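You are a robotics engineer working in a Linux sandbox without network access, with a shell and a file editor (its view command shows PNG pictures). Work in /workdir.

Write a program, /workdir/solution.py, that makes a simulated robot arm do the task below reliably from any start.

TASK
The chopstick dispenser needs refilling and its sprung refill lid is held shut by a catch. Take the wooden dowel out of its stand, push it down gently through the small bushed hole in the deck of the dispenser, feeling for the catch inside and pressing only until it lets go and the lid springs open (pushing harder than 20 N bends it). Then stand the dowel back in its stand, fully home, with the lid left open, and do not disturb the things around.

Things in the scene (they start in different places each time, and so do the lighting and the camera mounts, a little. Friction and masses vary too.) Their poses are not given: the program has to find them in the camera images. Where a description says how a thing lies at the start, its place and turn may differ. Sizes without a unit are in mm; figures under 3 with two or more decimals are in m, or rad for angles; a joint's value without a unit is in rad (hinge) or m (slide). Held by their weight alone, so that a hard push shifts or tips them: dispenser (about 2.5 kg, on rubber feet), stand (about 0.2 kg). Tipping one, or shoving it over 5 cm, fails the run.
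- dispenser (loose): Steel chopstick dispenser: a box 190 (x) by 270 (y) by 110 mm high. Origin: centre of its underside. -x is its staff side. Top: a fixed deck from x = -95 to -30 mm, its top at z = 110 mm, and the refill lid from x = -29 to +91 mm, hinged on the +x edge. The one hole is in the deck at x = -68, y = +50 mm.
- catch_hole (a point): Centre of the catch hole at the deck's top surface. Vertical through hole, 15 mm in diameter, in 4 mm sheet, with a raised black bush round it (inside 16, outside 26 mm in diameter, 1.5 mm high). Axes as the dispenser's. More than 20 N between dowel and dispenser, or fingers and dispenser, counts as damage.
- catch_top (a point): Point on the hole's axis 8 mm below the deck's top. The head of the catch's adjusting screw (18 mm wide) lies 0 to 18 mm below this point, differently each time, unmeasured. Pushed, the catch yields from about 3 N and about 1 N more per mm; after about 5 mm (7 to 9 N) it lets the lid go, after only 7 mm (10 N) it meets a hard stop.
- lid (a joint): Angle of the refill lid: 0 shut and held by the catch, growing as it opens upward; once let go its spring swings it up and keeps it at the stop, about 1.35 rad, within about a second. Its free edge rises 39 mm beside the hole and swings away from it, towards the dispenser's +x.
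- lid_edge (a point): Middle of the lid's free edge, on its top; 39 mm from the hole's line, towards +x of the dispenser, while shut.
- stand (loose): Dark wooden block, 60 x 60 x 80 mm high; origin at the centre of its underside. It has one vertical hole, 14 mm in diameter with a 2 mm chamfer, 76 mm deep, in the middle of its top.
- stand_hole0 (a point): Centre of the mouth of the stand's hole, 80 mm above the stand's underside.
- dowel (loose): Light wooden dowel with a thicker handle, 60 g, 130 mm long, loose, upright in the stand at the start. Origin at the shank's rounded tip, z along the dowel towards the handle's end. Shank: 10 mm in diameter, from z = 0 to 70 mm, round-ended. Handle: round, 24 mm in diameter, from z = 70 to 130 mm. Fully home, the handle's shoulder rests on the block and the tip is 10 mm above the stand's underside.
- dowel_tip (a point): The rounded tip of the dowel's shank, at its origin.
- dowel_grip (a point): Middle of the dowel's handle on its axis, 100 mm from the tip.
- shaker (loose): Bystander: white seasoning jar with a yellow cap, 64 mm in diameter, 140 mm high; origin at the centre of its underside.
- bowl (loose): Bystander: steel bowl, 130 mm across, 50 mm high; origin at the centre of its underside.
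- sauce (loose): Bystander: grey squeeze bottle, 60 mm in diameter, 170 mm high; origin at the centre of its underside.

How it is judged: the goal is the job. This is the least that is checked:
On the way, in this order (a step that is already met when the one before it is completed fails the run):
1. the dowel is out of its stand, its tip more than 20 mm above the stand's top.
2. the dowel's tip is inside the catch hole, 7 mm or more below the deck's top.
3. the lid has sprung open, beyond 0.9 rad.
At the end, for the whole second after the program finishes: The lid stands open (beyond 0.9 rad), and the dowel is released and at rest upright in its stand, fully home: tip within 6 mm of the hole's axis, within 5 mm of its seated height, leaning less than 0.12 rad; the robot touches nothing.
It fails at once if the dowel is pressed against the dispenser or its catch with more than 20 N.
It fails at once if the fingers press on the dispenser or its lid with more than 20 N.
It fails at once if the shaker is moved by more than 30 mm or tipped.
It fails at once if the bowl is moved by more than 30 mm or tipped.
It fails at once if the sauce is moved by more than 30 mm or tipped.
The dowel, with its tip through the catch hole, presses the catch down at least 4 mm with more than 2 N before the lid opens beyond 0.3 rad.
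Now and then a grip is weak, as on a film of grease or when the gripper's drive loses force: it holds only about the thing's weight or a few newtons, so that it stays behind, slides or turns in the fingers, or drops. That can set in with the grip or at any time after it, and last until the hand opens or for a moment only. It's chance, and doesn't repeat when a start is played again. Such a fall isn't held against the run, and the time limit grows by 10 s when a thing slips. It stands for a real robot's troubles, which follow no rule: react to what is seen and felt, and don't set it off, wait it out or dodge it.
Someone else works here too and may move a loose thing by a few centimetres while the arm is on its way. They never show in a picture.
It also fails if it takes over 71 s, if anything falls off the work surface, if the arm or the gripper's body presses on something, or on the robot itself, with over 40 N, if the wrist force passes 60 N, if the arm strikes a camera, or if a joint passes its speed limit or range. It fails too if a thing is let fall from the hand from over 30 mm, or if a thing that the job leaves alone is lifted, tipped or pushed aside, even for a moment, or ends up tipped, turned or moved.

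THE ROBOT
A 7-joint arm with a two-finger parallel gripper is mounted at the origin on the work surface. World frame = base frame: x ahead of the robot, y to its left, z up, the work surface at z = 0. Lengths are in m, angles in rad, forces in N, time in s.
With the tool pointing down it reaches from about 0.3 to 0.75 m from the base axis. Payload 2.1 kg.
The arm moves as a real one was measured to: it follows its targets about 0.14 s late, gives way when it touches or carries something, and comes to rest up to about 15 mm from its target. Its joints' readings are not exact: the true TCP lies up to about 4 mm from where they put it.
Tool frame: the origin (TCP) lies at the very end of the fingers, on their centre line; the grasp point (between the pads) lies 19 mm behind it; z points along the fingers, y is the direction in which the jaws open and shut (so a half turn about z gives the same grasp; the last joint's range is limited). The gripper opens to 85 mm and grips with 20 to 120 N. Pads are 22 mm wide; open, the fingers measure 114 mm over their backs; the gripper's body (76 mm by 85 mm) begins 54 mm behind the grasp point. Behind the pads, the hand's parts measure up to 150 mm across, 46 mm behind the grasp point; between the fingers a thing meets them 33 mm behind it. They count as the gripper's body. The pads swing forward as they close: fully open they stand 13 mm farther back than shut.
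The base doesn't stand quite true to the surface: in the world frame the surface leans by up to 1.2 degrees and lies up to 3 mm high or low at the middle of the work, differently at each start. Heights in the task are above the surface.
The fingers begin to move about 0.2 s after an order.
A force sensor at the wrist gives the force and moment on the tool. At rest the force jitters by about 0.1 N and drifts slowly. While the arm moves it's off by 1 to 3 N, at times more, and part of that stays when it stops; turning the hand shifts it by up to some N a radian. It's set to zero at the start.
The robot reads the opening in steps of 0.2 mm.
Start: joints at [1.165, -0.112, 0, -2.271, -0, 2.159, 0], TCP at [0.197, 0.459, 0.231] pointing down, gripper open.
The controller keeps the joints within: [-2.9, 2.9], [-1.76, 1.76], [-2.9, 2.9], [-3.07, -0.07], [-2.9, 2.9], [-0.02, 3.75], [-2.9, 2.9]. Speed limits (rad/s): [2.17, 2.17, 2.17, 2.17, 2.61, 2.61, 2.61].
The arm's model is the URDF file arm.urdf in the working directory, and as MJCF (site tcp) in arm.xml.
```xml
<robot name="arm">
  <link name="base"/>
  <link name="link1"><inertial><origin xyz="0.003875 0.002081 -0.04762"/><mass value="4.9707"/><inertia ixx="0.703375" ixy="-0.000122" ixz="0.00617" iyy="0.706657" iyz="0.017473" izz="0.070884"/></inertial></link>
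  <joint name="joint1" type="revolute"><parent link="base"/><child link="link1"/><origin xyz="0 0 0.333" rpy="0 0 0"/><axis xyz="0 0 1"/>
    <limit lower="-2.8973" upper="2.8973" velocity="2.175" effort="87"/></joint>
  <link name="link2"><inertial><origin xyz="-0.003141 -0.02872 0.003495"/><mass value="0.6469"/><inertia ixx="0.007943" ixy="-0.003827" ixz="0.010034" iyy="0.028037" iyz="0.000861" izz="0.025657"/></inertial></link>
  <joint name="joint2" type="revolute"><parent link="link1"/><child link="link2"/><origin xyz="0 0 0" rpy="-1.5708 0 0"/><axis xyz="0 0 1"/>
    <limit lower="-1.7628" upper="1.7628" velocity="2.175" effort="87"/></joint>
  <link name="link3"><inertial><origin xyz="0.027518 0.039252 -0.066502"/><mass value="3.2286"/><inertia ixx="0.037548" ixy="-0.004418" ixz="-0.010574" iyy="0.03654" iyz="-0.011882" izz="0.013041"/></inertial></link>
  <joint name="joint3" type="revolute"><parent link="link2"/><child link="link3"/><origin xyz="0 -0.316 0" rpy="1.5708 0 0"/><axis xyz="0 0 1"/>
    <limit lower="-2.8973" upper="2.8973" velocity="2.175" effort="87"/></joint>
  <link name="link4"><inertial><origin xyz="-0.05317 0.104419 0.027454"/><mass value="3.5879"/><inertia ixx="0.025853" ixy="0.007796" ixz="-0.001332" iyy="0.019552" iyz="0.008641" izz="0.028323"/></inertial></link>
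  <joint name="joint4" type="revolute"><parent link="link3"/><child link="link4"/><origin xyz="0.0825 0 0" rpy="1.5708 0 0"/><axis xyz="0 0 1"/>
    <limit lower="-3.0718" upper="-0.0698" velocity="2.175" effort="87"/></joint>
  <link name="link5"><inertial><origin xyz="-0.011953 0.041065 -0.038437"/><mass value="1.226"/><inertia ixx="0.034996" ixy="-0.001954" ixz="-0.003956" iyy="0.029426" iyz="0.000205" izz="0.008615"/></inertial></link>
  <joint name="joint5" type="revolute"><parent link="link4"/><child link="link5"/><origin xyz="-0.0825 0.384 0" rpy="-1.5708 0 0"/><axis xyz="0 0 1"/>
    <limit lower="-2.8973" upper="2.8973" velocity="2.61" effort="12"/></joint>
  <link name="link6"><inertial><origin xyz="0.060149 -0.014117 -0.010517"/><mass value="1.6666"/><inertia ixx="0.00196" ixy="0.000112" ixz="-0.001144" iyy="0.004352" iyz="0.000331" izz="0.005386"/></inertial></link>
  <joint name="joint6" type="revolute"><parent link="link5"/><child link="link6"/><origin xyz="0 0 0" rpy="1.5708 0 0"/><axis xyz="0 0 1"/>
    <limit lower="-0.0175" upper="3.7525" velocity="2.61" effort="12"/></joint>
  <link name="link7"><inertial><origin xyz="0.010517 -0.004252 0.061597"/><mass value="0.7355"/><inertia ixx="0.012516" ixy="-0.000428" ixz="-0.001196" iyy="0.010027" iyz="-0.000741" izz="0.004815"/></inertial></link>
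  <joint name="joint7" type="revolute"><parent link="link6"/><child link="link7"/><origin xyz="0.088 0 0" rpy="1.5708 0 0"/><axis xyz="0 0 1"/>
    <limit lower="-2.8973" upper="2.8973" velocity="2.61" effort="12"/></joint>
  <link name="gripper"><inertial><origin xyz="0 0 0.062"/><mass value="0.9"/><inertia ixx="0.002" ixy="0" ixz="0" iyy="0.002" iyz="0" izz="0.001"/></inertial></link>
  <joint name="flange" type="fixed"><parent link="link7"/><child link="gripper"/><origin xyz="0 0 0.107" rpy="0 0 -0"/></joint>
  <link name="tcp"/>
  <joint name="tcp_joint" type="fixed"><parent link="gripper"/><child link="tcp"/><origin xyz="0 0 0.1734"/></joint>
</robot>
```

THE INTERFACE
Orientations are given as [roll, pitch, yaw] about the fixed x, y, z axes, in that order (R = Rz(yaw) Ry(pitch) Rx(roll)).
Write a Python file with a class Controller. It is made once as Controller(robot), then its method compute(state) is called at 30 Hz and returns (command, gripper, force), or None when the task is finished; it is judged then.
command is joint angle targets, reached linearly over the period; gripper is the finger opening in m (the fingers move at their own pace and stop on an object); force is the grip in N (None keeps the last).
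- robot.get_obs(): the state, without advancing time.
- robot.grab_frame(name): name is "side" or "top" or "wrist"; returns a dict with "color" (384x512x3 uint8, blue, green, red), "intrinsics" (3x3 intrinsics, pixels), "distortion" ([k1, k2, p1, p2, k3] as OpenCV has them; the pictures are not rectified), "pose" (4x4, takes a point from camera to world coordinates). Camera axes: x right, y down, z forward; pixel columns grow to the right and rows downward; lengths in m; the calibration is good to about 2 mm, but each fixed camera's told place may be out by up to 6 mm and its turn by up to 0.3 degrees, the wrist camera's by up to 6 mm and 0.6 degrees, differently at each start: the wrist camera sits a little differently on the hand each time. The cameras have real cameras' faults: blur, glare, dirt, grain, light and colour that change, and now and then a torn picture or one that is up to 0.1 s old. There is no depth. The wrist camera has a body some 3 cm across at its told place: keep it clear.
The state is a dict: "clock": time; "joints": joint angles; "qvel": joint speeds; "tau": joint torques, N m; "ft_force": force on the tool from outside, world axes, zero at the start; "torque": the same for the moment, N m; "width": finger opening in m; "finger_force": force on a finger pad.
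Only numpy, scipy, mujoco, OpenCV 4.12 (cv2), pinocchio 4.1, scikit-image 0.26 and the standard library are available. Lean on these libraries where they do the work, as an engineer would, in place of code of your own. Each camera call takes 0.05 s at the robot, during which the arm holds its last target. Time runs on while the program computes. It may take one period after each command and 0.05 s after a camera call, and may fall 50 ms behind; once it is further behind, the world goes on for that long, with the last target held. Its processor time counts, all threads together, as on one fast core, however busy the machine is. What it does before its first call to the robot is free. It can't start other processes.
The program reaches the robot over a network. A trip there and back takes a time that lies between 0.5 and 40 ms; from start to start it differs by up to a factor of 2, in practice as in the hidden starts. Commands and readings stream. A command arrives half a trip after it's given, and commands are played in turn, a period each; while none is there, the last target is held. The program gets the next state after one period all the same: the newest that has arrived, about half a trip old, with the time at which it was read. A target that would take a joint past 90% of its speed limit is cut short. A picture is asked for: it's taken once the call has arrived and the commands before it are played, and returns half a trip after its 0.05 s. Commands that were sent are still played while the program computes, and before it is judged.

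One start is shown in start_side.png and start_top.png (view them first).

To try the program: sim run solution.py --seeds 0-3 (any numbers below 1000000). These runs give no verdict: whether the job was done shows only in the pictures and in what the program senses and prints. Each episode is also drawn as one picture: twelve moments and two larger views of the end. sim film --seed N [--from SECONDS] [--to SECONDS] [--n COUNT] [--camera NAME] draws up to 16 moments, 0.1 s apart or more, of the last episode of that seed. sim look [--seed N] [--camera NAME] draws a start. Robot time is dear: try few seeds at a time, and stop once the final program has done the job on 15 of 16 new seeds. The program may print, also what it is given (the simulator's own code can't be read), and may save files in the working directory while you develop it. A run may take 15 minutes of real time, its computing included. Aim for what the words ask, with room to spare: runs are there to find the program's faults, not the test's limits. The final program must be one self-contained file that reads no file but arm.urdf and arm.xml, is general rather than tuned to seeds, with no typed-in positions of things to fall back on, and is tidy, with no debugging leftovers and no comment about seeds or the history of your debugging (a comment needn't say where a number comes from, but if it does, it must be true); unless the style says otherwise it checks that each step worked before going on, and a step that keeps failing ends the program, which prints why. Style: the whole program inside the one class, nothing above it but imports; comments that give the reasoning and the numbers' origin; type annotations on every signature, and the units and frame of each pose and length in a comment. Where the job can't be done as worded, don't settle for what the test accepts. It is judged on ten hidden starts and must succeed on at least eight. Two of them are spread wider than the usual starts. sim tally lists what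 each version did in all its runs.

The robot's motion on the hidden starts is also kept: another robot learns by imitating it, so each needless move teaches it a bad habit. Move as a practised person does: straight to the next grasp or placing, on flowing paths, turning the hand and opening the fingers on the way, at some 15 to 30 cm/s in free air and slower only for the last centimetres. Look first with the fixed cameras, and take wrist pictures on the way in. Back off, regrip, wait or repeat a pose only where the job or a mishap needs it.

View /workdir/start_side.png

View /workdir/start_top.png

```bash
cd /workdir; ls -la; cat arm.xml; sim --help; sim run --help; sim look --help; sim film --help; nproc; python -V
```

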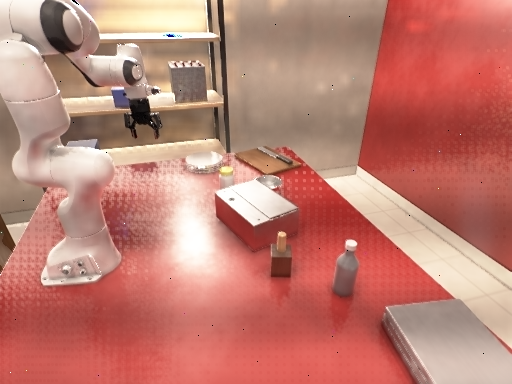

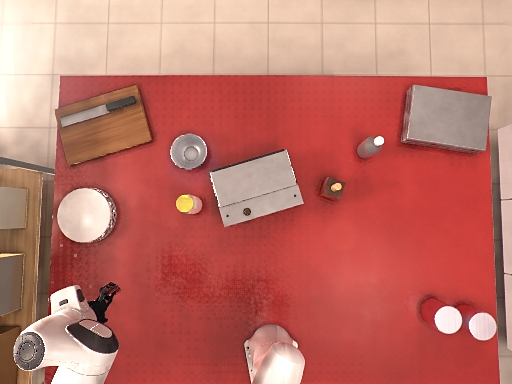

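```text
total 516
drwxr-xr-x  3 agent agent   4096 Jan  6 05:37 .
drwxr-xr-x 23 root  root    4096 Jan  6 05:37 ..
-rw-r--r--  1 agent agent   3563 Jan  1  1970 arm.urdf
-rw-r--r--  1 agent agent   2528 Jan  1  1970 arm.xml
drwxr-xr-x  2 agent agent   4096 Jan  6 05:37 pics
-rw-r--r--  1 agent agent 245747 Jan  1  1970 start_side.png
-rw-r--r--  1 agent agent 258249 Jan  1  1970 start_top.png
<mujoco model="arm">
  <compiler angle="radian" eulerseq="XYZ"/>
  <worldbody>
    <body name="link1" pos="0 0 0.333" euler="0 0 0">
      <joint name="joint1" axis="0 0 1" range="-2.8973 2.8973" armature="0.258"/>
      <inertial pos="0.003875 0.002081 -0.04762" mass="4.9707" fullinertia="0.703375 0.706657 0.070884 -0.000122 0.00617 0.017473"/>
      <body name="link2" pos="0 0 0" euler="-1.5708 0 0">
        <joint name="joint2" axis="0 0 1" range="-1.7628 1.7628" armature="0.307"/>
        <inertial pos="-0.003141 -0.02872 0.003495" mass="0.6469" fullinertia="0.007943 0.028037 0.025657 -0.003827 0.010034 0.000861"/>
        <body name="link3" pos="0 -0.316 0" euler="1.5708 0 0">
          <joint name="joint3" axis="0 0 1" range="-2.8973 2.8973" armature="0.185"/>
          <inertial pos="0.027518 0.039252 -0.066502" mass="3.2286" fullinertia="0.037548 0.03654 0.013041 -0.004418 -0.010574 -0.011882"/>
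          <body name="link4" pos="0.0825 0 0" euler="1.5708 0 0">
            <joint name="joint4" axis="0 0 1" range="-3.0718 -0.0698" armature="0.19"/>
            <inertial pos="-0.05317 0.104419 0.027454" mass="3.5879" fullinertia="0.025853 0.019552 0.028323 0.007796 -0.001332 0.008641"/>
            <body name="link5" pos="-0.0825 0.384 0" euler="-1.5708 0 0">
              <joint name="joint5" axis="0 0 1" range="-2.8973 2.8973" armature="0.03"/>
              <inertial pos="-0.011953 0.041065 -0.038437" mass="1.226" fullinertia="0.034996 0.029426 0.008615 -0.001954 -0.003956 0.000205"/>
              <body name="link6" pos="0 0 0" euler="1.5708 0 0">
                <joint name="joint6" axis="0 0 1" range="-0.0175 3.7525" armature="0.056"/>
                <inertial pos="0.060149 -0.014117 -0.010517" mass="1.6666" fullinertia="0.00196 0.004352 0.005386 0.000112 -0.001144 0.000331"/>
                <body name="link7" pos="0.088 0 0" euler="1.5708 0 0">
                  <joint name="joint7" axis="0 0 1" range="-2.8973 2.8973" armature="0.037"/>
                  <inertial pos="0.010517 -0.004252 0.061597" mass="0.7355" fullinertia="0.012516 0.010027 0.004815 -0.000428 -0.001196 -0.000741"/>
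                  <body name="gripper" pos="0 0 0.107" euler="0 0 -0">
                    <inertial pos="0 0 0.062" mass="0.9" diaginertia="0.002 0.002 0.001"/>
                    <site name="tcp" pos="0 0 0.1734"/>
                  </body>
                </body>
              </body>
            </body>
          </body>
        </body>
      </body>
    </body>
  </worldbody>
</mujoco>usage: sim [-h] {run,look,film,tally} ...

positional arguments:
  {run,look,film,tally}

options:
  -h, --help            show this help message and exit
usage: sim run [-h] [--seeds SEEDS] [--film] program

positional arguments:
  program

options:
  -h, --help     show this help message and exit
  --seeds SEEDS
  --film
usage: sim look [-h] [--seed SEED] [--camera CAMERA]

options:
  -h, --help       show this help message and exit
  --seed SEED
  --camera CAMERA
usage: sim film [-h] [--seed SEED] [--from START] [--to STOP] [--n N]
                [--camera CAMERA]

options:
  -h, --help       show this help message and exit
  --seed SEED
  --from START
  --to STOP
  --n N
  --camera CAMERA
4
Python 3.13.15
```

```bash
cd /workdir; for s in 0 1 2 3 4 5; do sim look --seed $s; done; sim look --seed 0 --camera wrist; ls -la pics .; sim tally
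```

```text
picture: /workdir/pics/look_1.png
picture: /workdir/pics/look_2.png
picture: /workdir/pics/look_3.png
picture: /workdir/pics/look_4.png
picture: /workdir/pics/look_5.png
picture: /workdir/pics/look_6.png
picture: /workdir/pics/look_7.png
.:
total 516
drwxr-xr-x  3 agent agent   4096 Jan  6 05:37 .
drwxr-xr-x 23 root  root    4096 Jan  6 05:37 ..
-rw-r--r--  1 agent agent   3563 Jan  1  1970 arm.urdf
-rw-r--r--  1 agent agent   2528 Jan  1  1970 arm.xml
drwxr-xr-x  2 agent agent   4096 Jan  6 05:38 pics
-rw-r--r--  1 agent agent 245747 Jan  1  1970 start_side.png
-rw-r--r--  1 agent agent 258249 Jan  1  1970 start_top.png

pics:
total 1784
drwxr-xr-x 2 agent agent   4096 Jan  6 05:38 .
drwxr-xr-x 3 agent agent   4096 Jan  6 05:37 ..
-rw-r--r-- 1 agent agent 207875 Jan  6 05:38 look_1.png
-rw-r--r-- 1 agent agent 209341 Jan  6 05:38 look_2.png
-rw-r--r-- 1 agent agent 211878 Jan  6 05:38 look_3.png
-rw-r--r-- 1 agent agent 245545 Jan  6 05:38 look_4.png
-rw-r--r-- 1 agent agent 420960 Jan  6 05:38 look_5.png
-rw-r--r-- 1 agent agent 274119 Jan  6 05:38 look_6.png
-rw-r--r-- 1 agent agent 238163 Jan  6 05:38 look_7.png
no runs yet
```

```bash
cd /workdir; python -c "
import cv2,numpy as np
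im=[cv2.imread(f'pics/look_{i}.png') for i in range(1,8)]
print([i.shape for i in im])
im=[cv2.resize(i,(512,384)) for i in im]+[np.zeros((384,512,3),np.uint8)]*2
cv2.imwrite('m.png',np.vstack([np.hstack(im[i:i+3]) for i in (0,3,6)]))"
```

View /workdir/m.png

```text
[(384, 512, 3), (384, 512, 3), (384, 512, 3), (384, 512, 3), (384, 512, 3), (384, 512, 3), (384, 512, 3)]
```

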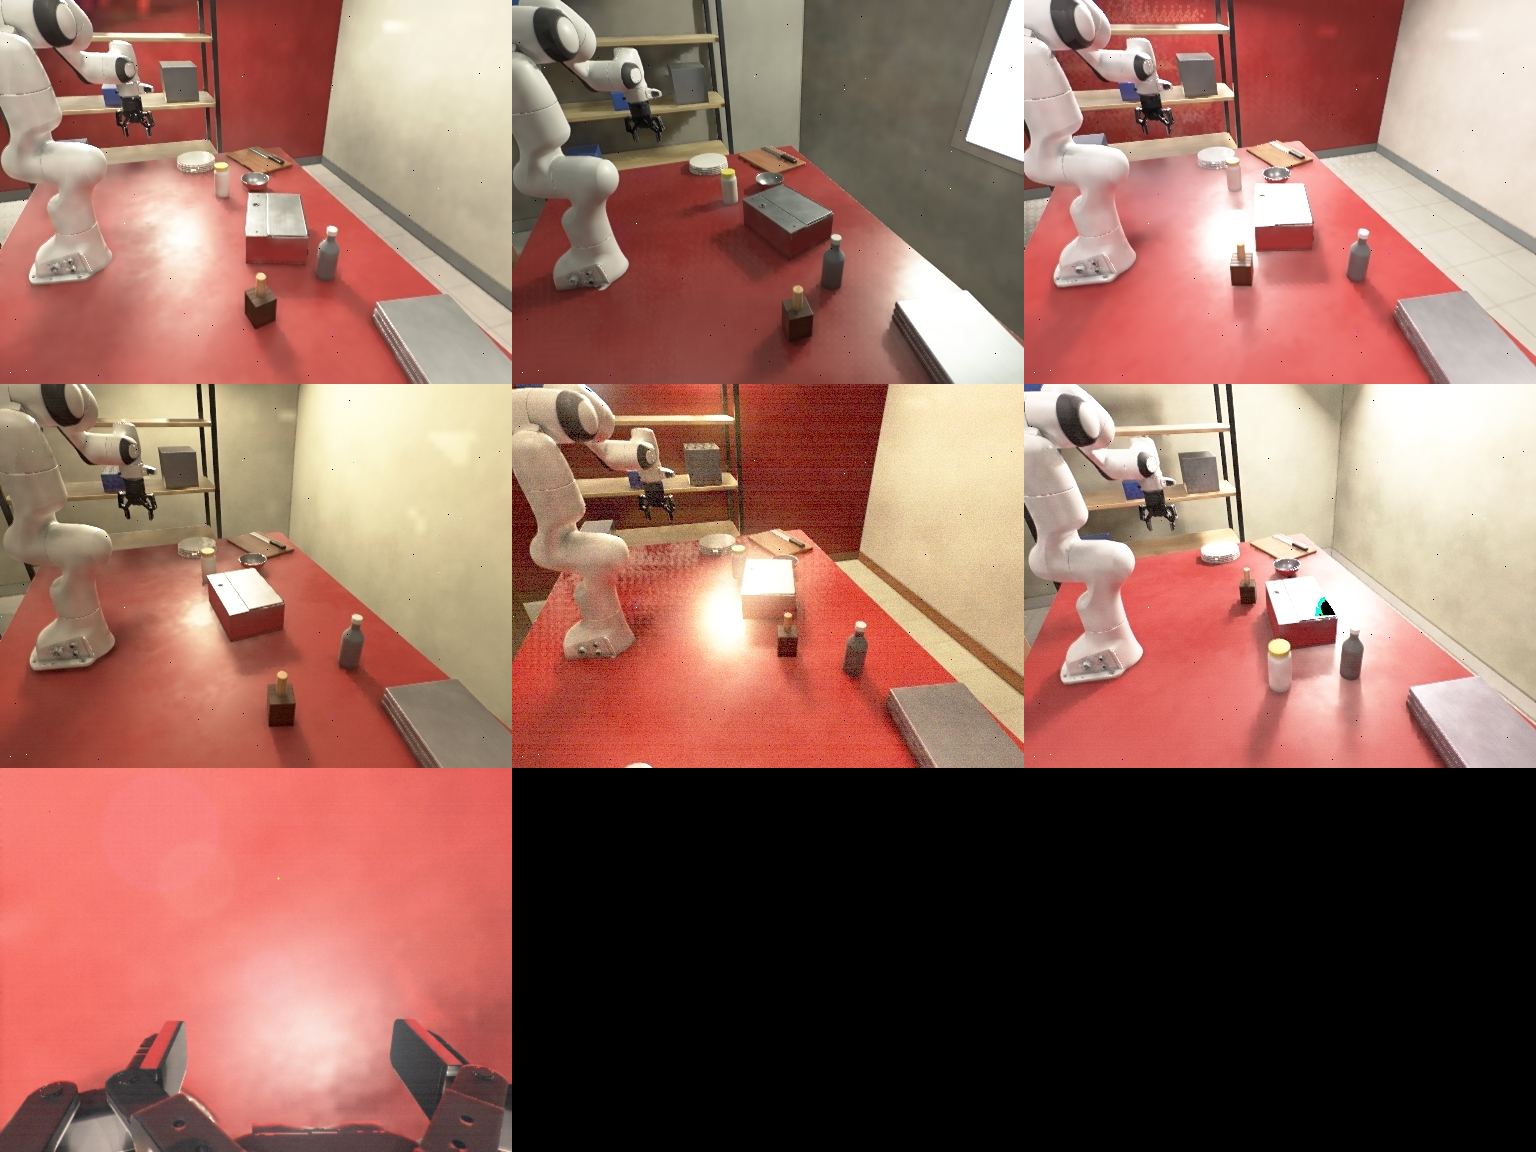

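```bash
cd /workdir; mkdir -p d; cat > probe0.py <<'E'
import numpy as np, pickle, time, os
class Controller:
    def __init__(s, robot): s.r=robot
    def compute(s, st):
        out={'st':st}
        for n in ('top','side','wrist'): out[n]=s.r.grab_frame(n)
        out['top2']=s.r.grab_frame('top'); out['side2']=s.r.grab_frame('side')
        k=len([f for f in os.listdir('d') if f.startswith('s')])
        fn=f'd/s{time.time_ns()}.pkl'
        pickle.dump(out,open(fn,'wb')); print(fn)
        return None
E
time sim run probe0.py --seeds 0-1; ls d pics; sim tally
```

```text
seed 0: ran (1.62 s)
  peaks (forces smoothed over 0.04 s; joint_speed as a share of its limit): {'wrist_N': 0.06, 'joint_speed': 0.0}
  printed:
    d/s1799213912052141413.pkl
seed 1: ran (1.62 s)
  peaks (forces smoothed over 0.04 s; joint_speed as a share of its limit): {'wrist_N': 0.03, 'joint_speed': 0.0}
  printed:
    d/s1799213912101209080.pkl
2 run
d:
s1799213912052141413.pkl
s1799213912101209080.pkl

pics:
look_1.png
look_2.png
look_3.png
look_4.png
look_5.png
look_6.png
look_7.png
version 1, probe0.py: 2 runs, on seeds 0-1; peak wrist force 0 N, highest fall 0 mm, largest shift of a thing to be left alone 0 mm
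The program as it stands hasn't run.

real	0m2.745s
user	0m0.024s
sys	0m0.004s
```

```bash
cd /workdir; sim run probe0.py --seeds 2-15 | grep -c ran; python -c "
import cv2,numpy as np,pickle,glob
np.set_printoptions(precision=4,suppress=True)
D=[pickle.load(open(f,'rb')) for f in sorted(glob.glob('d/s*.pkl'))]
for d in D[:2]:
  print(d['st'])
  for n in ('top','side','wrist'):
    print(n,{k:v for k,v in d[n].items() if k!='color'})
im=[d['top']['color'][60:300,100:430] for d in D]
im=[cv2.resize(i,None,fx=1.5,fy=1.5,interpolation=cv2.INTER_CUBIC) for i in im]
cv2.imwrite('m.png',np.vstack([np.hstack(im[i:i+4]) for i in (0,4,8,12)]))
im=[d['side']['color'][130:370,140:470] for d in D]
im=[cv2.resize(i,None,fx=1.5,fy=1.5,interpolation=cv2.INTER_CUBIC) for i in im]
cv2.imwrite('m2.png',np.vstack([np.hstack(im[i:i+4]) for i in (0,4,8,12)]))"
```

View /workdir/m.png

View /workdir/m2.png

```text
14
{'clock': 0.0, 'joints': array([ 1.165 , -0.1117,  0.    , -2.2715, -0.    ,  2.1591,  0.    ]), 'qvel': array([-0.0008, -0.0011, -0.0008, -0.0006,  0.0003,  0.0009,  0.0001]), 'tau': array([ -0.1328, -26.3817,  -0.2611,  22.5397,   0.575 ,   2.4907,
        -0.0604]), 'ft_force': array([0., 0., 0.]), 'torque': array([-0.0034, -0.0022, -0.0051]), 'finger_force': 0.0, 'width': 0.085456}
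top {'intrinsics': array([[345.12  ,   0.    , 263.2173],
       [  0.    , 344.7467, 191.98  ],
       [  0.    ,   0.    ,   1.    ]]), 'distortion': array([-0.0546,  0.0641,  0.0003, -0.    , -0.0207]), 'pose': array([[-0.0073, -0.9952,  0.0974,  0.4464],
       [-0.9999,  0.0082,  0.0083,  0.0032],
       [-0.009 , -0.0973, -0.9952,  1.2299],
       [ 0.    ,  0.    ,  0.    ,  1.    ]])}
side {'intrinsics': array([[319.6 ,   0.  , 254.38],
       [  0.  , 319.6 , 206.46],
       [  0.  ,   0.  ,   1.  ]]), 'distortion': array([0.0319, 0.    , 0.    , 0.    , 0.    ]), 'pose': array([[ 0.9504, -0.1528,  0.271 ,  0.2504],
       [-0.3111, -0.4767,  0.8222, -0.9245],
       [ 0.0036, -0.8657, -0.5006,  0.6647],
       [ 0.    ,  0.    ,  0.    ,  1.    ]])}
wrist {'intrinsics': array([[344.16  ,   0.    , 255.5   ],
       [  0.    , 342.7093, 191.5   ],
       [  0.    ,   0.    ,   1.    ]]), 'distortion': array([-0.0883,  0.055 ,  0.    ,  0.    ,  0.    ]), 'pose': array([[-0.919 ,  0.381 ,  0.1015,  0.1823],
       [ 0.3943,  0.8876,  0.238 ,  0.3941],
       [ 0.0006,  0.2587, -0.9659,  0.3741],
       [ 0.    ,  0.    ,  0.    ,  1.    ]])}
{'clock': 0.0, 'joints': array([ 1.165 , -0.1117,  0.    , -2.2716,  0.    ,  2.1591, -0.    ]), 'qvel': array([-0.0007, -0.0002,  0.001 ,  0.0006,  0.0005,  0.0003,  0.0004]), 'tau': array([ -0.417 , -25.9182,  -0.5645,  22.7026,   0.5903,   2.5321,
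        -0.0593]), 'ft_force': array([0., 0., 0.]), 'torque': array([ 0.005 , -0.0115,  0.0034]), 'finger_force': 0.0, 'width': 0.085456}
top {'intrinsics': array([[345.12  ,   0.    , 263.2173],
       [  0.    , 344.7467, 191.98  ],
       [  0.    ,   0.    ,   1.    ]]), 'distortion': array([-0.0546,  0.0641,  0.0003, -0.    , -0.0207]), 'pose': array([[-0.0201, -0.9957,  0.0907,  0.4491],
       [-0.9998,  0.0202, -0.0004,  0.0289],
       [-0.0014, -0.0907, -0.9959,  1.2502],
       [ 0.    ,  0.    ,  0.    ,  1.    ]])}
side {'intrinsics': array([[319.6 ,   0.  , 254.38],
       [  0.  , 319.6 , 206.46],
       [  0.  ,   0.  ,   1.  ]]), 'distortion': array([0.0319, 0.    , 0.    , 0.    , 0.    ]), 'pose': array([[ 0.9439, -0.2045,  0.2594,  0.2611],
       [-0.3279, -0.4868,  0.8096, -0.9019],
       [-0.0393, -0.8492, -0.5265,  0.6926],
       [ 0.    ,  0.    ,  0.    ,  1.    ]])}
wrist {'intrinsics': array([[344.16  ,   0.    , 255.5   ],
       [  0.    , 342.7093, 191.5   ],
       [  0.    ,   0.    ,   1.    ]]), 'distortion': array([-0.0883,  0.055 ,  0.    ,  0.    ,  0.    ]), 'pose': array([[-0.919 ,  0.381 ,  0.1015,  0.1823],
       [ 0.3943,  0.8876,  0.238 ,  0.3941],
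       [ 0.0006,  0.2587, -0.9659,  0.3741],
       [ 0.    ,  0.    ,  0.    ,  1.    ]])}
```

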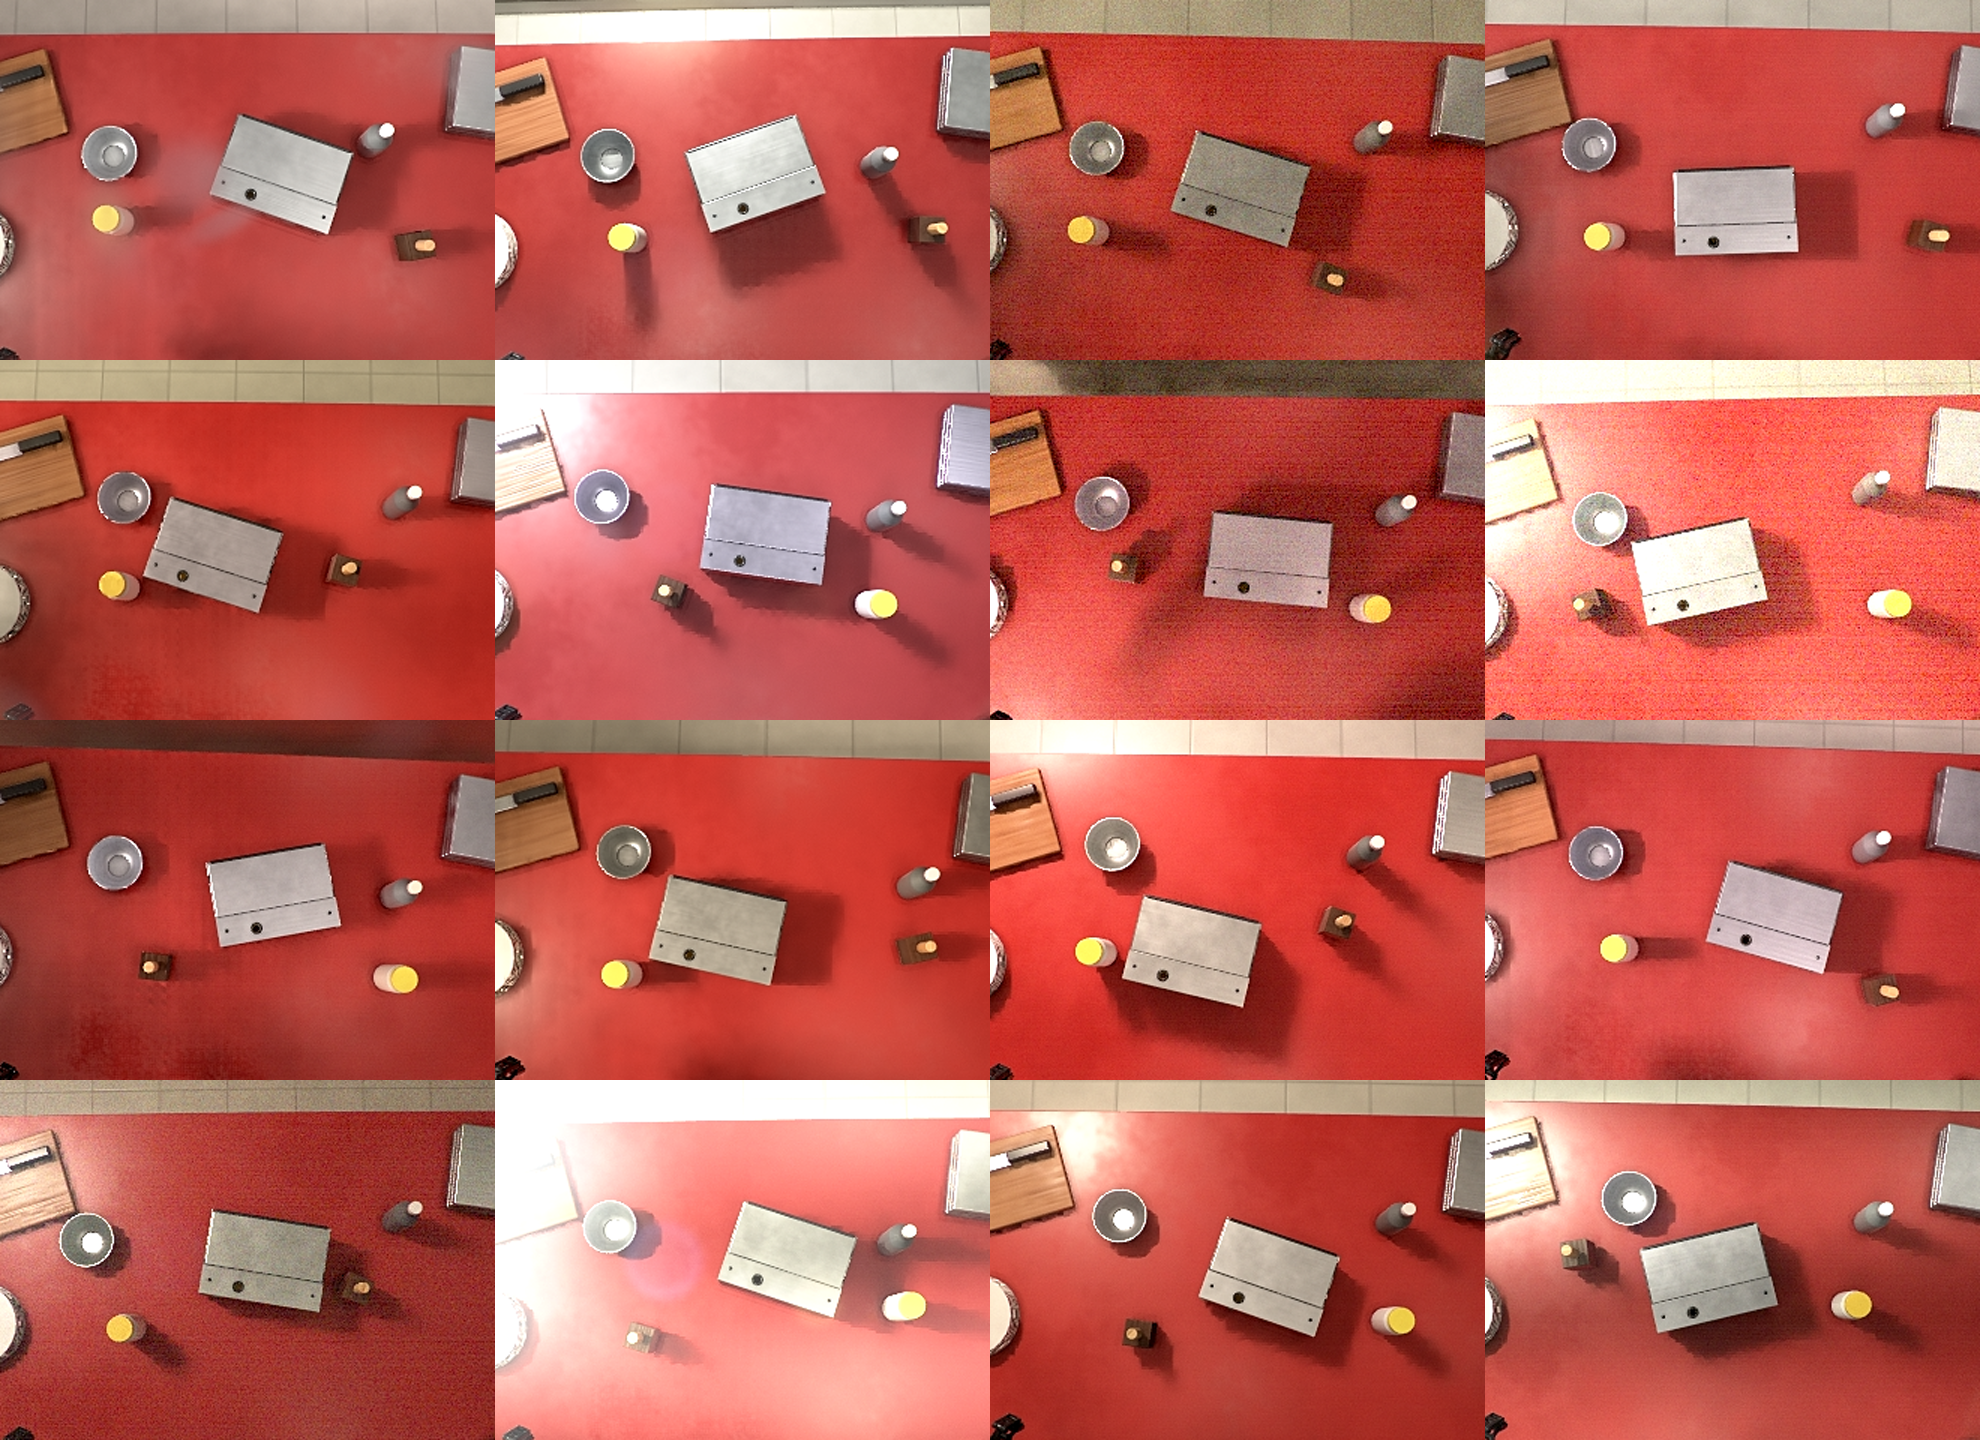

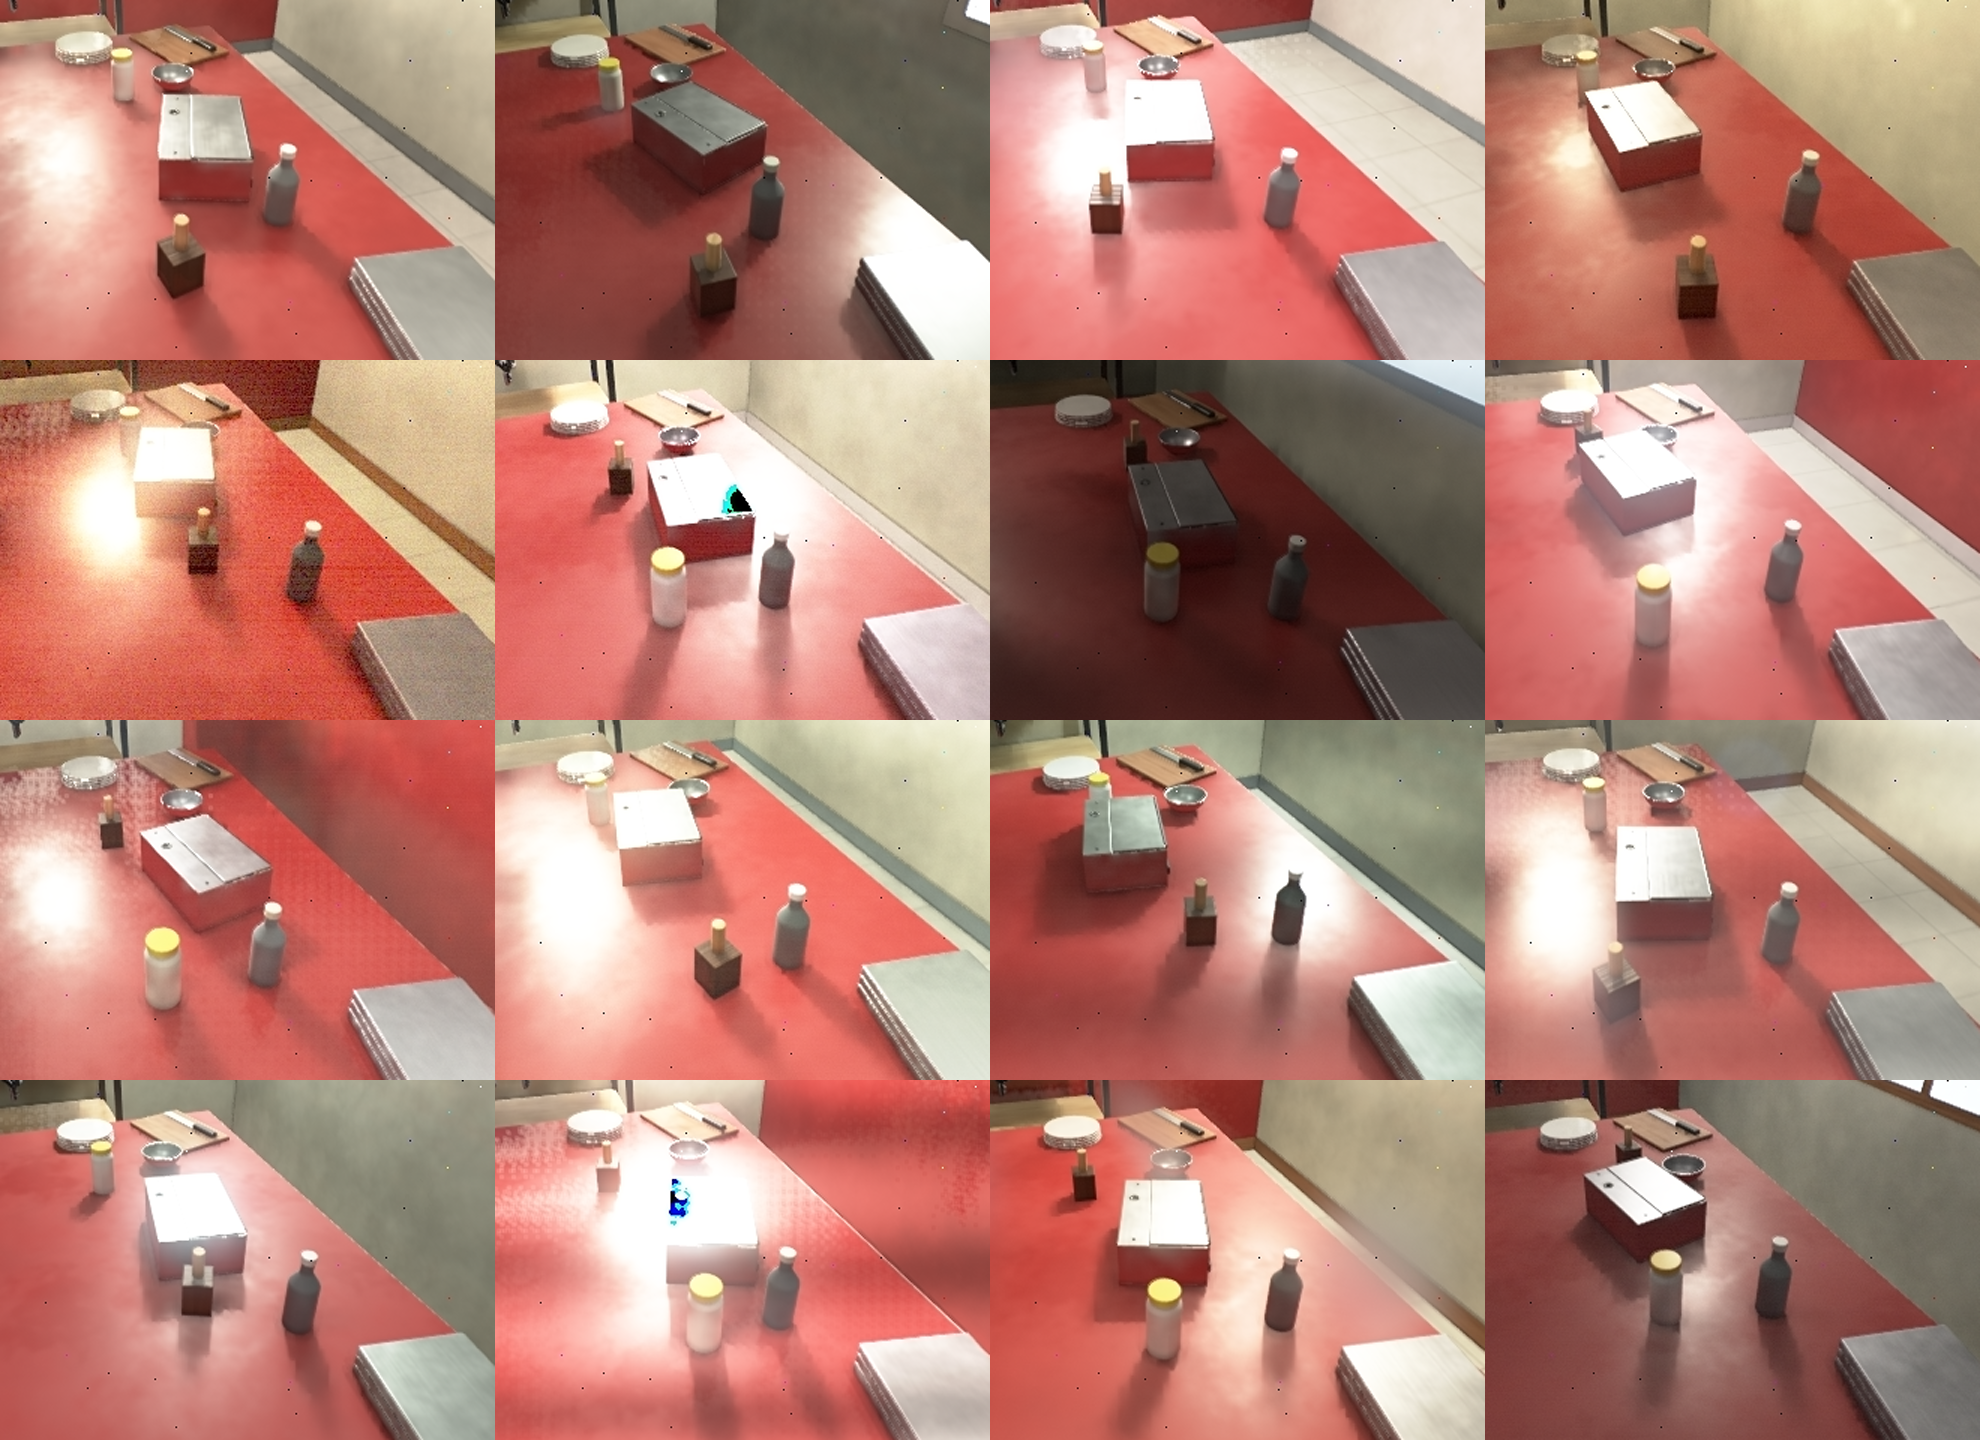

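```bash
cd /workdir; cat > lib.py <<'E'
import cv2,numpy as np,pickle,glob,time
np.set_printoptions(precision=4,suppress=True,linewidth=160)
def proj(f,P):
    T=f['pose']; c=(np.asarray(P)-T[:3,3])@T[:3,:3]
    x=c[...,0]/c[...,2]; y=c[...,1]/c[...,2]; r2=x*x+y*y
    k1,k2,p1,p2,k3=f['distortion']; g=1+r2*(k1+r2*(k2+r2*k3)); K=f['intrinsics']
    return np.stack([K[0,0]*(x*g+2*p1*x*y+p2*(r2+2*x*x))+K[0,2],K[1,1]*(y*g+p1*(r2+2*y*y)+2*p2*x*y)+K[1,2]],-1)
def plan(f,xs,ys,z,img=None):
    X,Y=np.meshgrid(xs,ys,indexing='ij'); uv=proj(f,np.stack([X,Y,np.full_like(X,z)],-1)).astype(np.float32)
    return cv2.remap(f['color'] if img is None else img,uv,None,cv2.INTER_LINEAR,borderMode=cv2.BORDER_REPLICATE)
def tile(im,n):
    im=list(im)
    while len(im)%n: im.append(np.zeros_like(im[0]))
    return np.vstack([np.hstack(im[i:i+n]) for i in range(0,len(im),n)])
E
cat > t1.py <<'E'
from lib import *
D=[pickle.load(open(f,'rb')) for f in sorted(glob.glob('d/s*.pkl'))]
S=0.004
xs=np.arange(0.15,0.95,S); ys=np.arange(-0.65,0.65,S)
def disp(f):
    g=plan(f,xs,ys,0.11)[...,1].astype(np.float32); g=np.log(g+20)
    a=np.arange(-46,47)*S; X,Y=np.meshgrid(a,a,indexing='ij'); best=(-1,)
    for yaw in np.arange(-1.2,1.21,0.08):
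        u=np.cos(yaw)*X+np.sin(yaw)*Y; v=-np.sin(yaw)*X+np.cos(yaw)*Y
        d=np.maximum(abs(u)-.095,abs(v)-.135)
        t=np.where(d<0,1.,-1.)*(abs(d)<0.014); t-=(abs(d)<0.014)*t.sum()/(abs(d)<.014).sum()
        r=np.hypot(u+.068,v-.05); b=np.where(r<.013,-1.,0.)+np.where((r>.015)&(r<.024),1.,0)*(r<.013).sum()/((r>.015)&(r<.024)).sum()
        t=t/np.abs(t).sum()+b/np.abs(b).sum()*0.5
        m=cv2.filter2D(g,-1,t.astype(np.float32)); i,j=np.unravel_index(m.argmax(),m.shape)
        if m[i,j]>best[0]: best=(m[i,j],xs[i],ys[j],yaw)
    return best
def stand(f):
    im=f['color'].astype(np.float32)
    top=plan(f,xs,ys,.14,im); blk=plan(f,xs,ys,.08,im)
    a=np.arange(-18,19)*S; r=np.hypot(*np.meshgrid(a,a))
    def mean(i,lo,hi):
        k=((r>=lo)&(r<=hi)).astype(np.float32); return cv2.filter2D(i,-1,k/k.sum())
    h=mean(top,0,.009); b=mean(blk,.017,.028); o=mean(blk,.048,.065)
    L=lambda v:np.log(v+10)
    s1=L(h[...,1])-L(b[...,1]); s2=L(o[...,2])-L(b[...,2]); s3=(L(o[...,2])-L(o[...,1]))-(L(b[...,2])-L(b[...,1])); s4=L(h[...,2])-L(b[...,2])
    m=np.minimum(np.minimum(s1,s2),s4); m[np.hypot(*np.meshgrid(xs,ys,indexing='ij'))>.8]=-1; m[np.hypot(*np.meshgrid(xs,ys,indexing='ij'))<.28]=-1
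    i,j=np.unravel_index(m.argmax(),m.shape); v=m[i,j]; m2=m.copy(); m2[max(i-12,0):i+12,max(j-12,0):j+12]=-1
    k,l=np.unravel_index(m2.argmax(),m.shape)
    return v,xs[i],ys[j],s1[i,j],s2[i,j],s3[i,j],m2.max(),xs[k],ys[l]
ims=[];ims2=[]
for n,d in enumerate(D):
    t=time.time(); b=disp(d['top']); t1=time.time(); s=stand(d['top']); print(n,np.array(b),np.array(s),round(t1-t,3),round(time.time()-t1,3))
    a=np.arange(.08,-.08,-.0007); ims.append(plan(d['top'],s[1]+a,s[2]+a,.08))
    a=np.arange(.08,-.08,-.0007)*2.2; ims2.append(plan(d['top'],b[1]+a,b[2]+a,.11))
cv2.imwrite('m.png',tile(ims+ims2,8))
E
python t1.py
```

View /workdir/m.png

```text
0 [ 0.6052  0.61   -0.066  -0.32  ] [0.7595 0.15   0.582  0.9453 0.7595 0.2979 0.6257 0.202  0.554 ] 0.087 0.033
1 [ 0.6627  0.61   -0.002   0.32  ] [ 0.4983  0.15   -0.518   1.4655  0.4983 -0.0363  0.3842  0.478  -0.374 ] 0.083 0.032
2 [ 0.6071  0.578   0.002  -0.32  ] [1.5017 0.15   0.574  1.6466 1.5017 0.4508 0.5314 0.206  0.546 ] 0.083 0.032
3 [0.6885 0.506  0.03   0.08  ] [0.7512 0.15   0.566  1.2917 0.7512 0.0823 0.4849 0.202  0.542 ] 0.083 0.033
4 [ 0.642  0.566  0.106 -0.32 ] [ 0.4499  0.15    0.57    0.7024  0.4499  0.0947  0.4489  0.542  -0.202 ] 0.084 0.033
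5 [ 0.5219  0.594  -0.042  -0.16  ] [0.9605 0.15   0.574  1.1436 0.9605 0.2964 0.4249 0.478  0.182 ] 0.084 0.033
6 [ 0.7475  0.558  -0.062  -0.08  ] [ 0.8346  0.182   0.546   1.1017  1.1446 -0.1292  0.6537  0.15    0.646 ] 0.084 0.033
7 [0.6001 0.538  0.09   0.16  ] [1.082  0.15   0.57   1.2036 1.082  0.2218 0.3624 0.206  0.546 ] 0.084 0.033
8 [ 0.7304  0.606  -0.054   0.16  ] [0.5952 0.194  0.538  0.6824 0.8819 0.3509 0.5679 0.442  0.214 ] 0.085 0.035
9 [ 0.6442  0.522   0.082  -0.16  ] [1.5336 0.15   0.574  1.7076 1.5336 0.2472 0.9594 0.198  0.55  ] 0.084 0.033
10 [ 0.7846  0.482   0.114  -0.24  ] [ 1.1504  0.15    0.57    1.7357  1.1504  0.3798  0.5393  0.55   -0.226 ] 0.085 0.033
11 [ 0.7328  0.542  -0.09   -0.24  ] [0.7373 0.15   0.646  1.7818 0.7373 0.1499 0.6321 0.19   0.546 ] 0.085 0.034
12 [ 0.6987  0.594  -0.018  -0.16  ] [0.6841 0.15   0.646  1.6457 0.6841 0.4581 0.4462 0.41   0.542 ] 0.086 0.034
13 [ 0.4671  0.594  -0.07   -0.32  ] [ 0.3808  0.15   -0.534   0.8527  0.3832  0.1356  0.3498  0.15    0.574 ] 0.084 0.033
14 [ 0.8229  0.546  -0.038  -0.32  ] [1.3163 0.15   0.578  1.8389 1.3163 0.2935 0.6004 0.198  0.554 ] 0.086 0.034
15 [0.7125 0.534  0.066  0.24  ] [0.7051 0.15   0.646  1.2467 0.7051 0.5204 0.477  0.402  0.538 ] 0.084 0.034
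```

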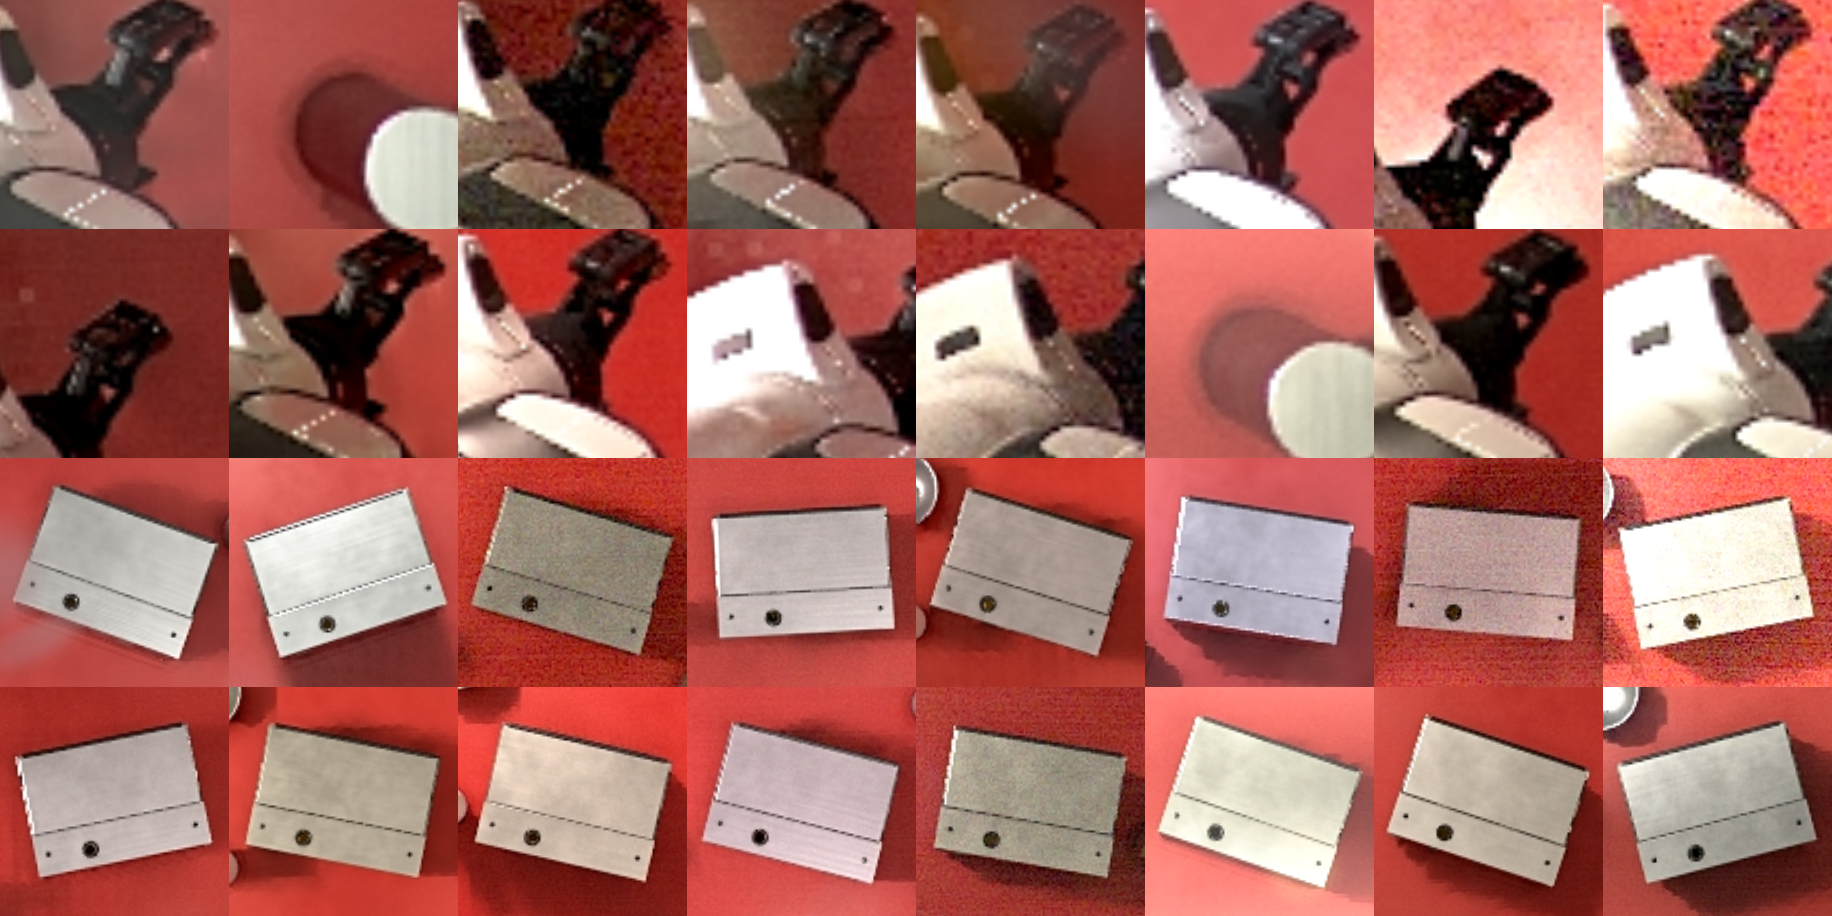

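```bash
cd /workdir; cat > t2.py <<'E'
from lib import *
D=[pickle.load(open(f,'rb')) for f in sorted(glob.glob('d/s*.pkl'))]
S=0.003
xs=np.arange(0.15,0.85,S); ys=np.arange(-0.65,0.65,S)
def stand(f):
    im=np.log(cv2.GaussianBlur(f['color'].astype(np.float32),(0,0),1.0)+10)
    top=plan(f,xs,ys,.14,im); blk=plan(f,xs,ys,.08,im)
    def ring(i,r,n=12):
        return np.stack([np.roll(i,(-round(r*np.cos(a)/S),-round(r*np.sin(a)/S)),(0,1)) for a in np.arange(n)*2*np.pi/n])
    b=ring(blk[...,2],.021); o=ring(blk[...,2],.056)
    bm=np.partition(b,7,axis=0)[7]; om=np.partition(o,5,axis=0)[5]
    hr=np.partition(ring(top[...,1],.025),10,axis=0)[10]
    s1=top[...,1]-hr; s2=om-bm; s3=top[...,2]-bm; s4=top[...,2]-top[...,0]
    m=np.minimum(np.minimum(s1,s3),np.minimum(2*s2,4*s4)); R=np.hypot(*np.meshgrid(xs,ys,indexing='ij')); m[(R>.8)|(R<.28)]=-1
    m=cv2.GaussianBlur(m,(0,0),1)
    i,j=np.unravel_index(m.argmax(),m.shape); v=m[i,j]; m2=m.copy(); m2[max(i-12,0):i+12,max(j-12,0):j+12]=-1
    k,l=np.unravel_index(m2.argmax(),m.shape)
    return v,xs[i],ys[j],s1[i,j],s2[i,j],s3[i,j],s4[i,j],m2.max(),xs[k],ys[l]
ims=[]
for n,d in enumerate(D):
    t1=time.time(); s=stand(d['top']); print(n,np.array(s),round(time.time()-t1,3))
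    a=np.arange(.08,-.08,-.0007); ims.append(plan(d['top'],s[1]+a,s[2]+a,.08))
cv2.imwrite('m.png',tile(ims,8))
E
python t2.py
```

View /workdir/m.png

```text
0 [ 0.7376  0.45   -0.365   1.0043  0.4467  0.8359  0.5202  0.188   0.201   0.55  ] 0.048
1 [ 0.2214  0.474  -0.398   0.6759  0.1188  0.7691  0.4231  0.1542  0.702   0.34  ] 0.032
2 [ 0.846   0.384  -0.203   1.1117  0.4794  0.9232  0.7239  0.3088  0.714  -0.308 ] 0.032
3 [ 0.6506  0.462  -0.41    0.9389  0.3836  0.7428  0.4472  0.1148  0.621   0.403 ] 0.034
4 [ 0.5652  0.537  -0.197   0.8919  0.3022  0.8215  0.6812  0.2744  0.708  -0.344 ] 0.03
5 [ 0.5898  0.474   0.178   0.9204  0.4381  0.6287  0.1668  0.0335  0.651  -0.335 ] 0.03
6 [0.5698 0.54   0.262  0.9156 0.4192 0.6204 0.4281 0.0948 0.177  0.565 ] 0.034
7 [0.2554 0.468  0.349  0.5892 0.2591 0.2614 0.2272 0.0377 0.705  0.328 ] 0.034
8 [ 0.9038  0.441   0.211   1.2763  0.5221  0.9522  0.5959  0.1269  0.627  -0.35  ] 0.032
9 [ 0.7359  0.495  -0.362   0.97    0.4233  0.7762  0.6439  0.3805  0.657  -0.374 ] 0.034
10 [ 0.7068  0.546  -0.215   0.9315  0.6351  0.755   0.7343  0.287   0.723  -0.296 ] 0.031
11 [ 0.5421  0.384  -0.341   0.914   0.3236  0.7073  0.5374  0.2     0.159  -0.539 ] 0.031
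12 [ 0.3451  0.702  -0.341   0.8159  0.1909  0.6879  0.1989  0.1331  0.669   0.424 ] 0.03
13 [ 0.1201  0.42    0.265   0.2821  0.1457  0.1445  0.0319  0.0706  0.654  -0.335 ] 0.03
14 [ 0.7861  0.414   0.256   0.95    0.664   0.85    0.6017  0.4406  0.696  -0.341 ] 0.031
15 [ 0.3996  0.582   0.373   0.4124  0.2864  0.5132  0.3503  0.0477  0.699  -0.317 ] 0.031
```

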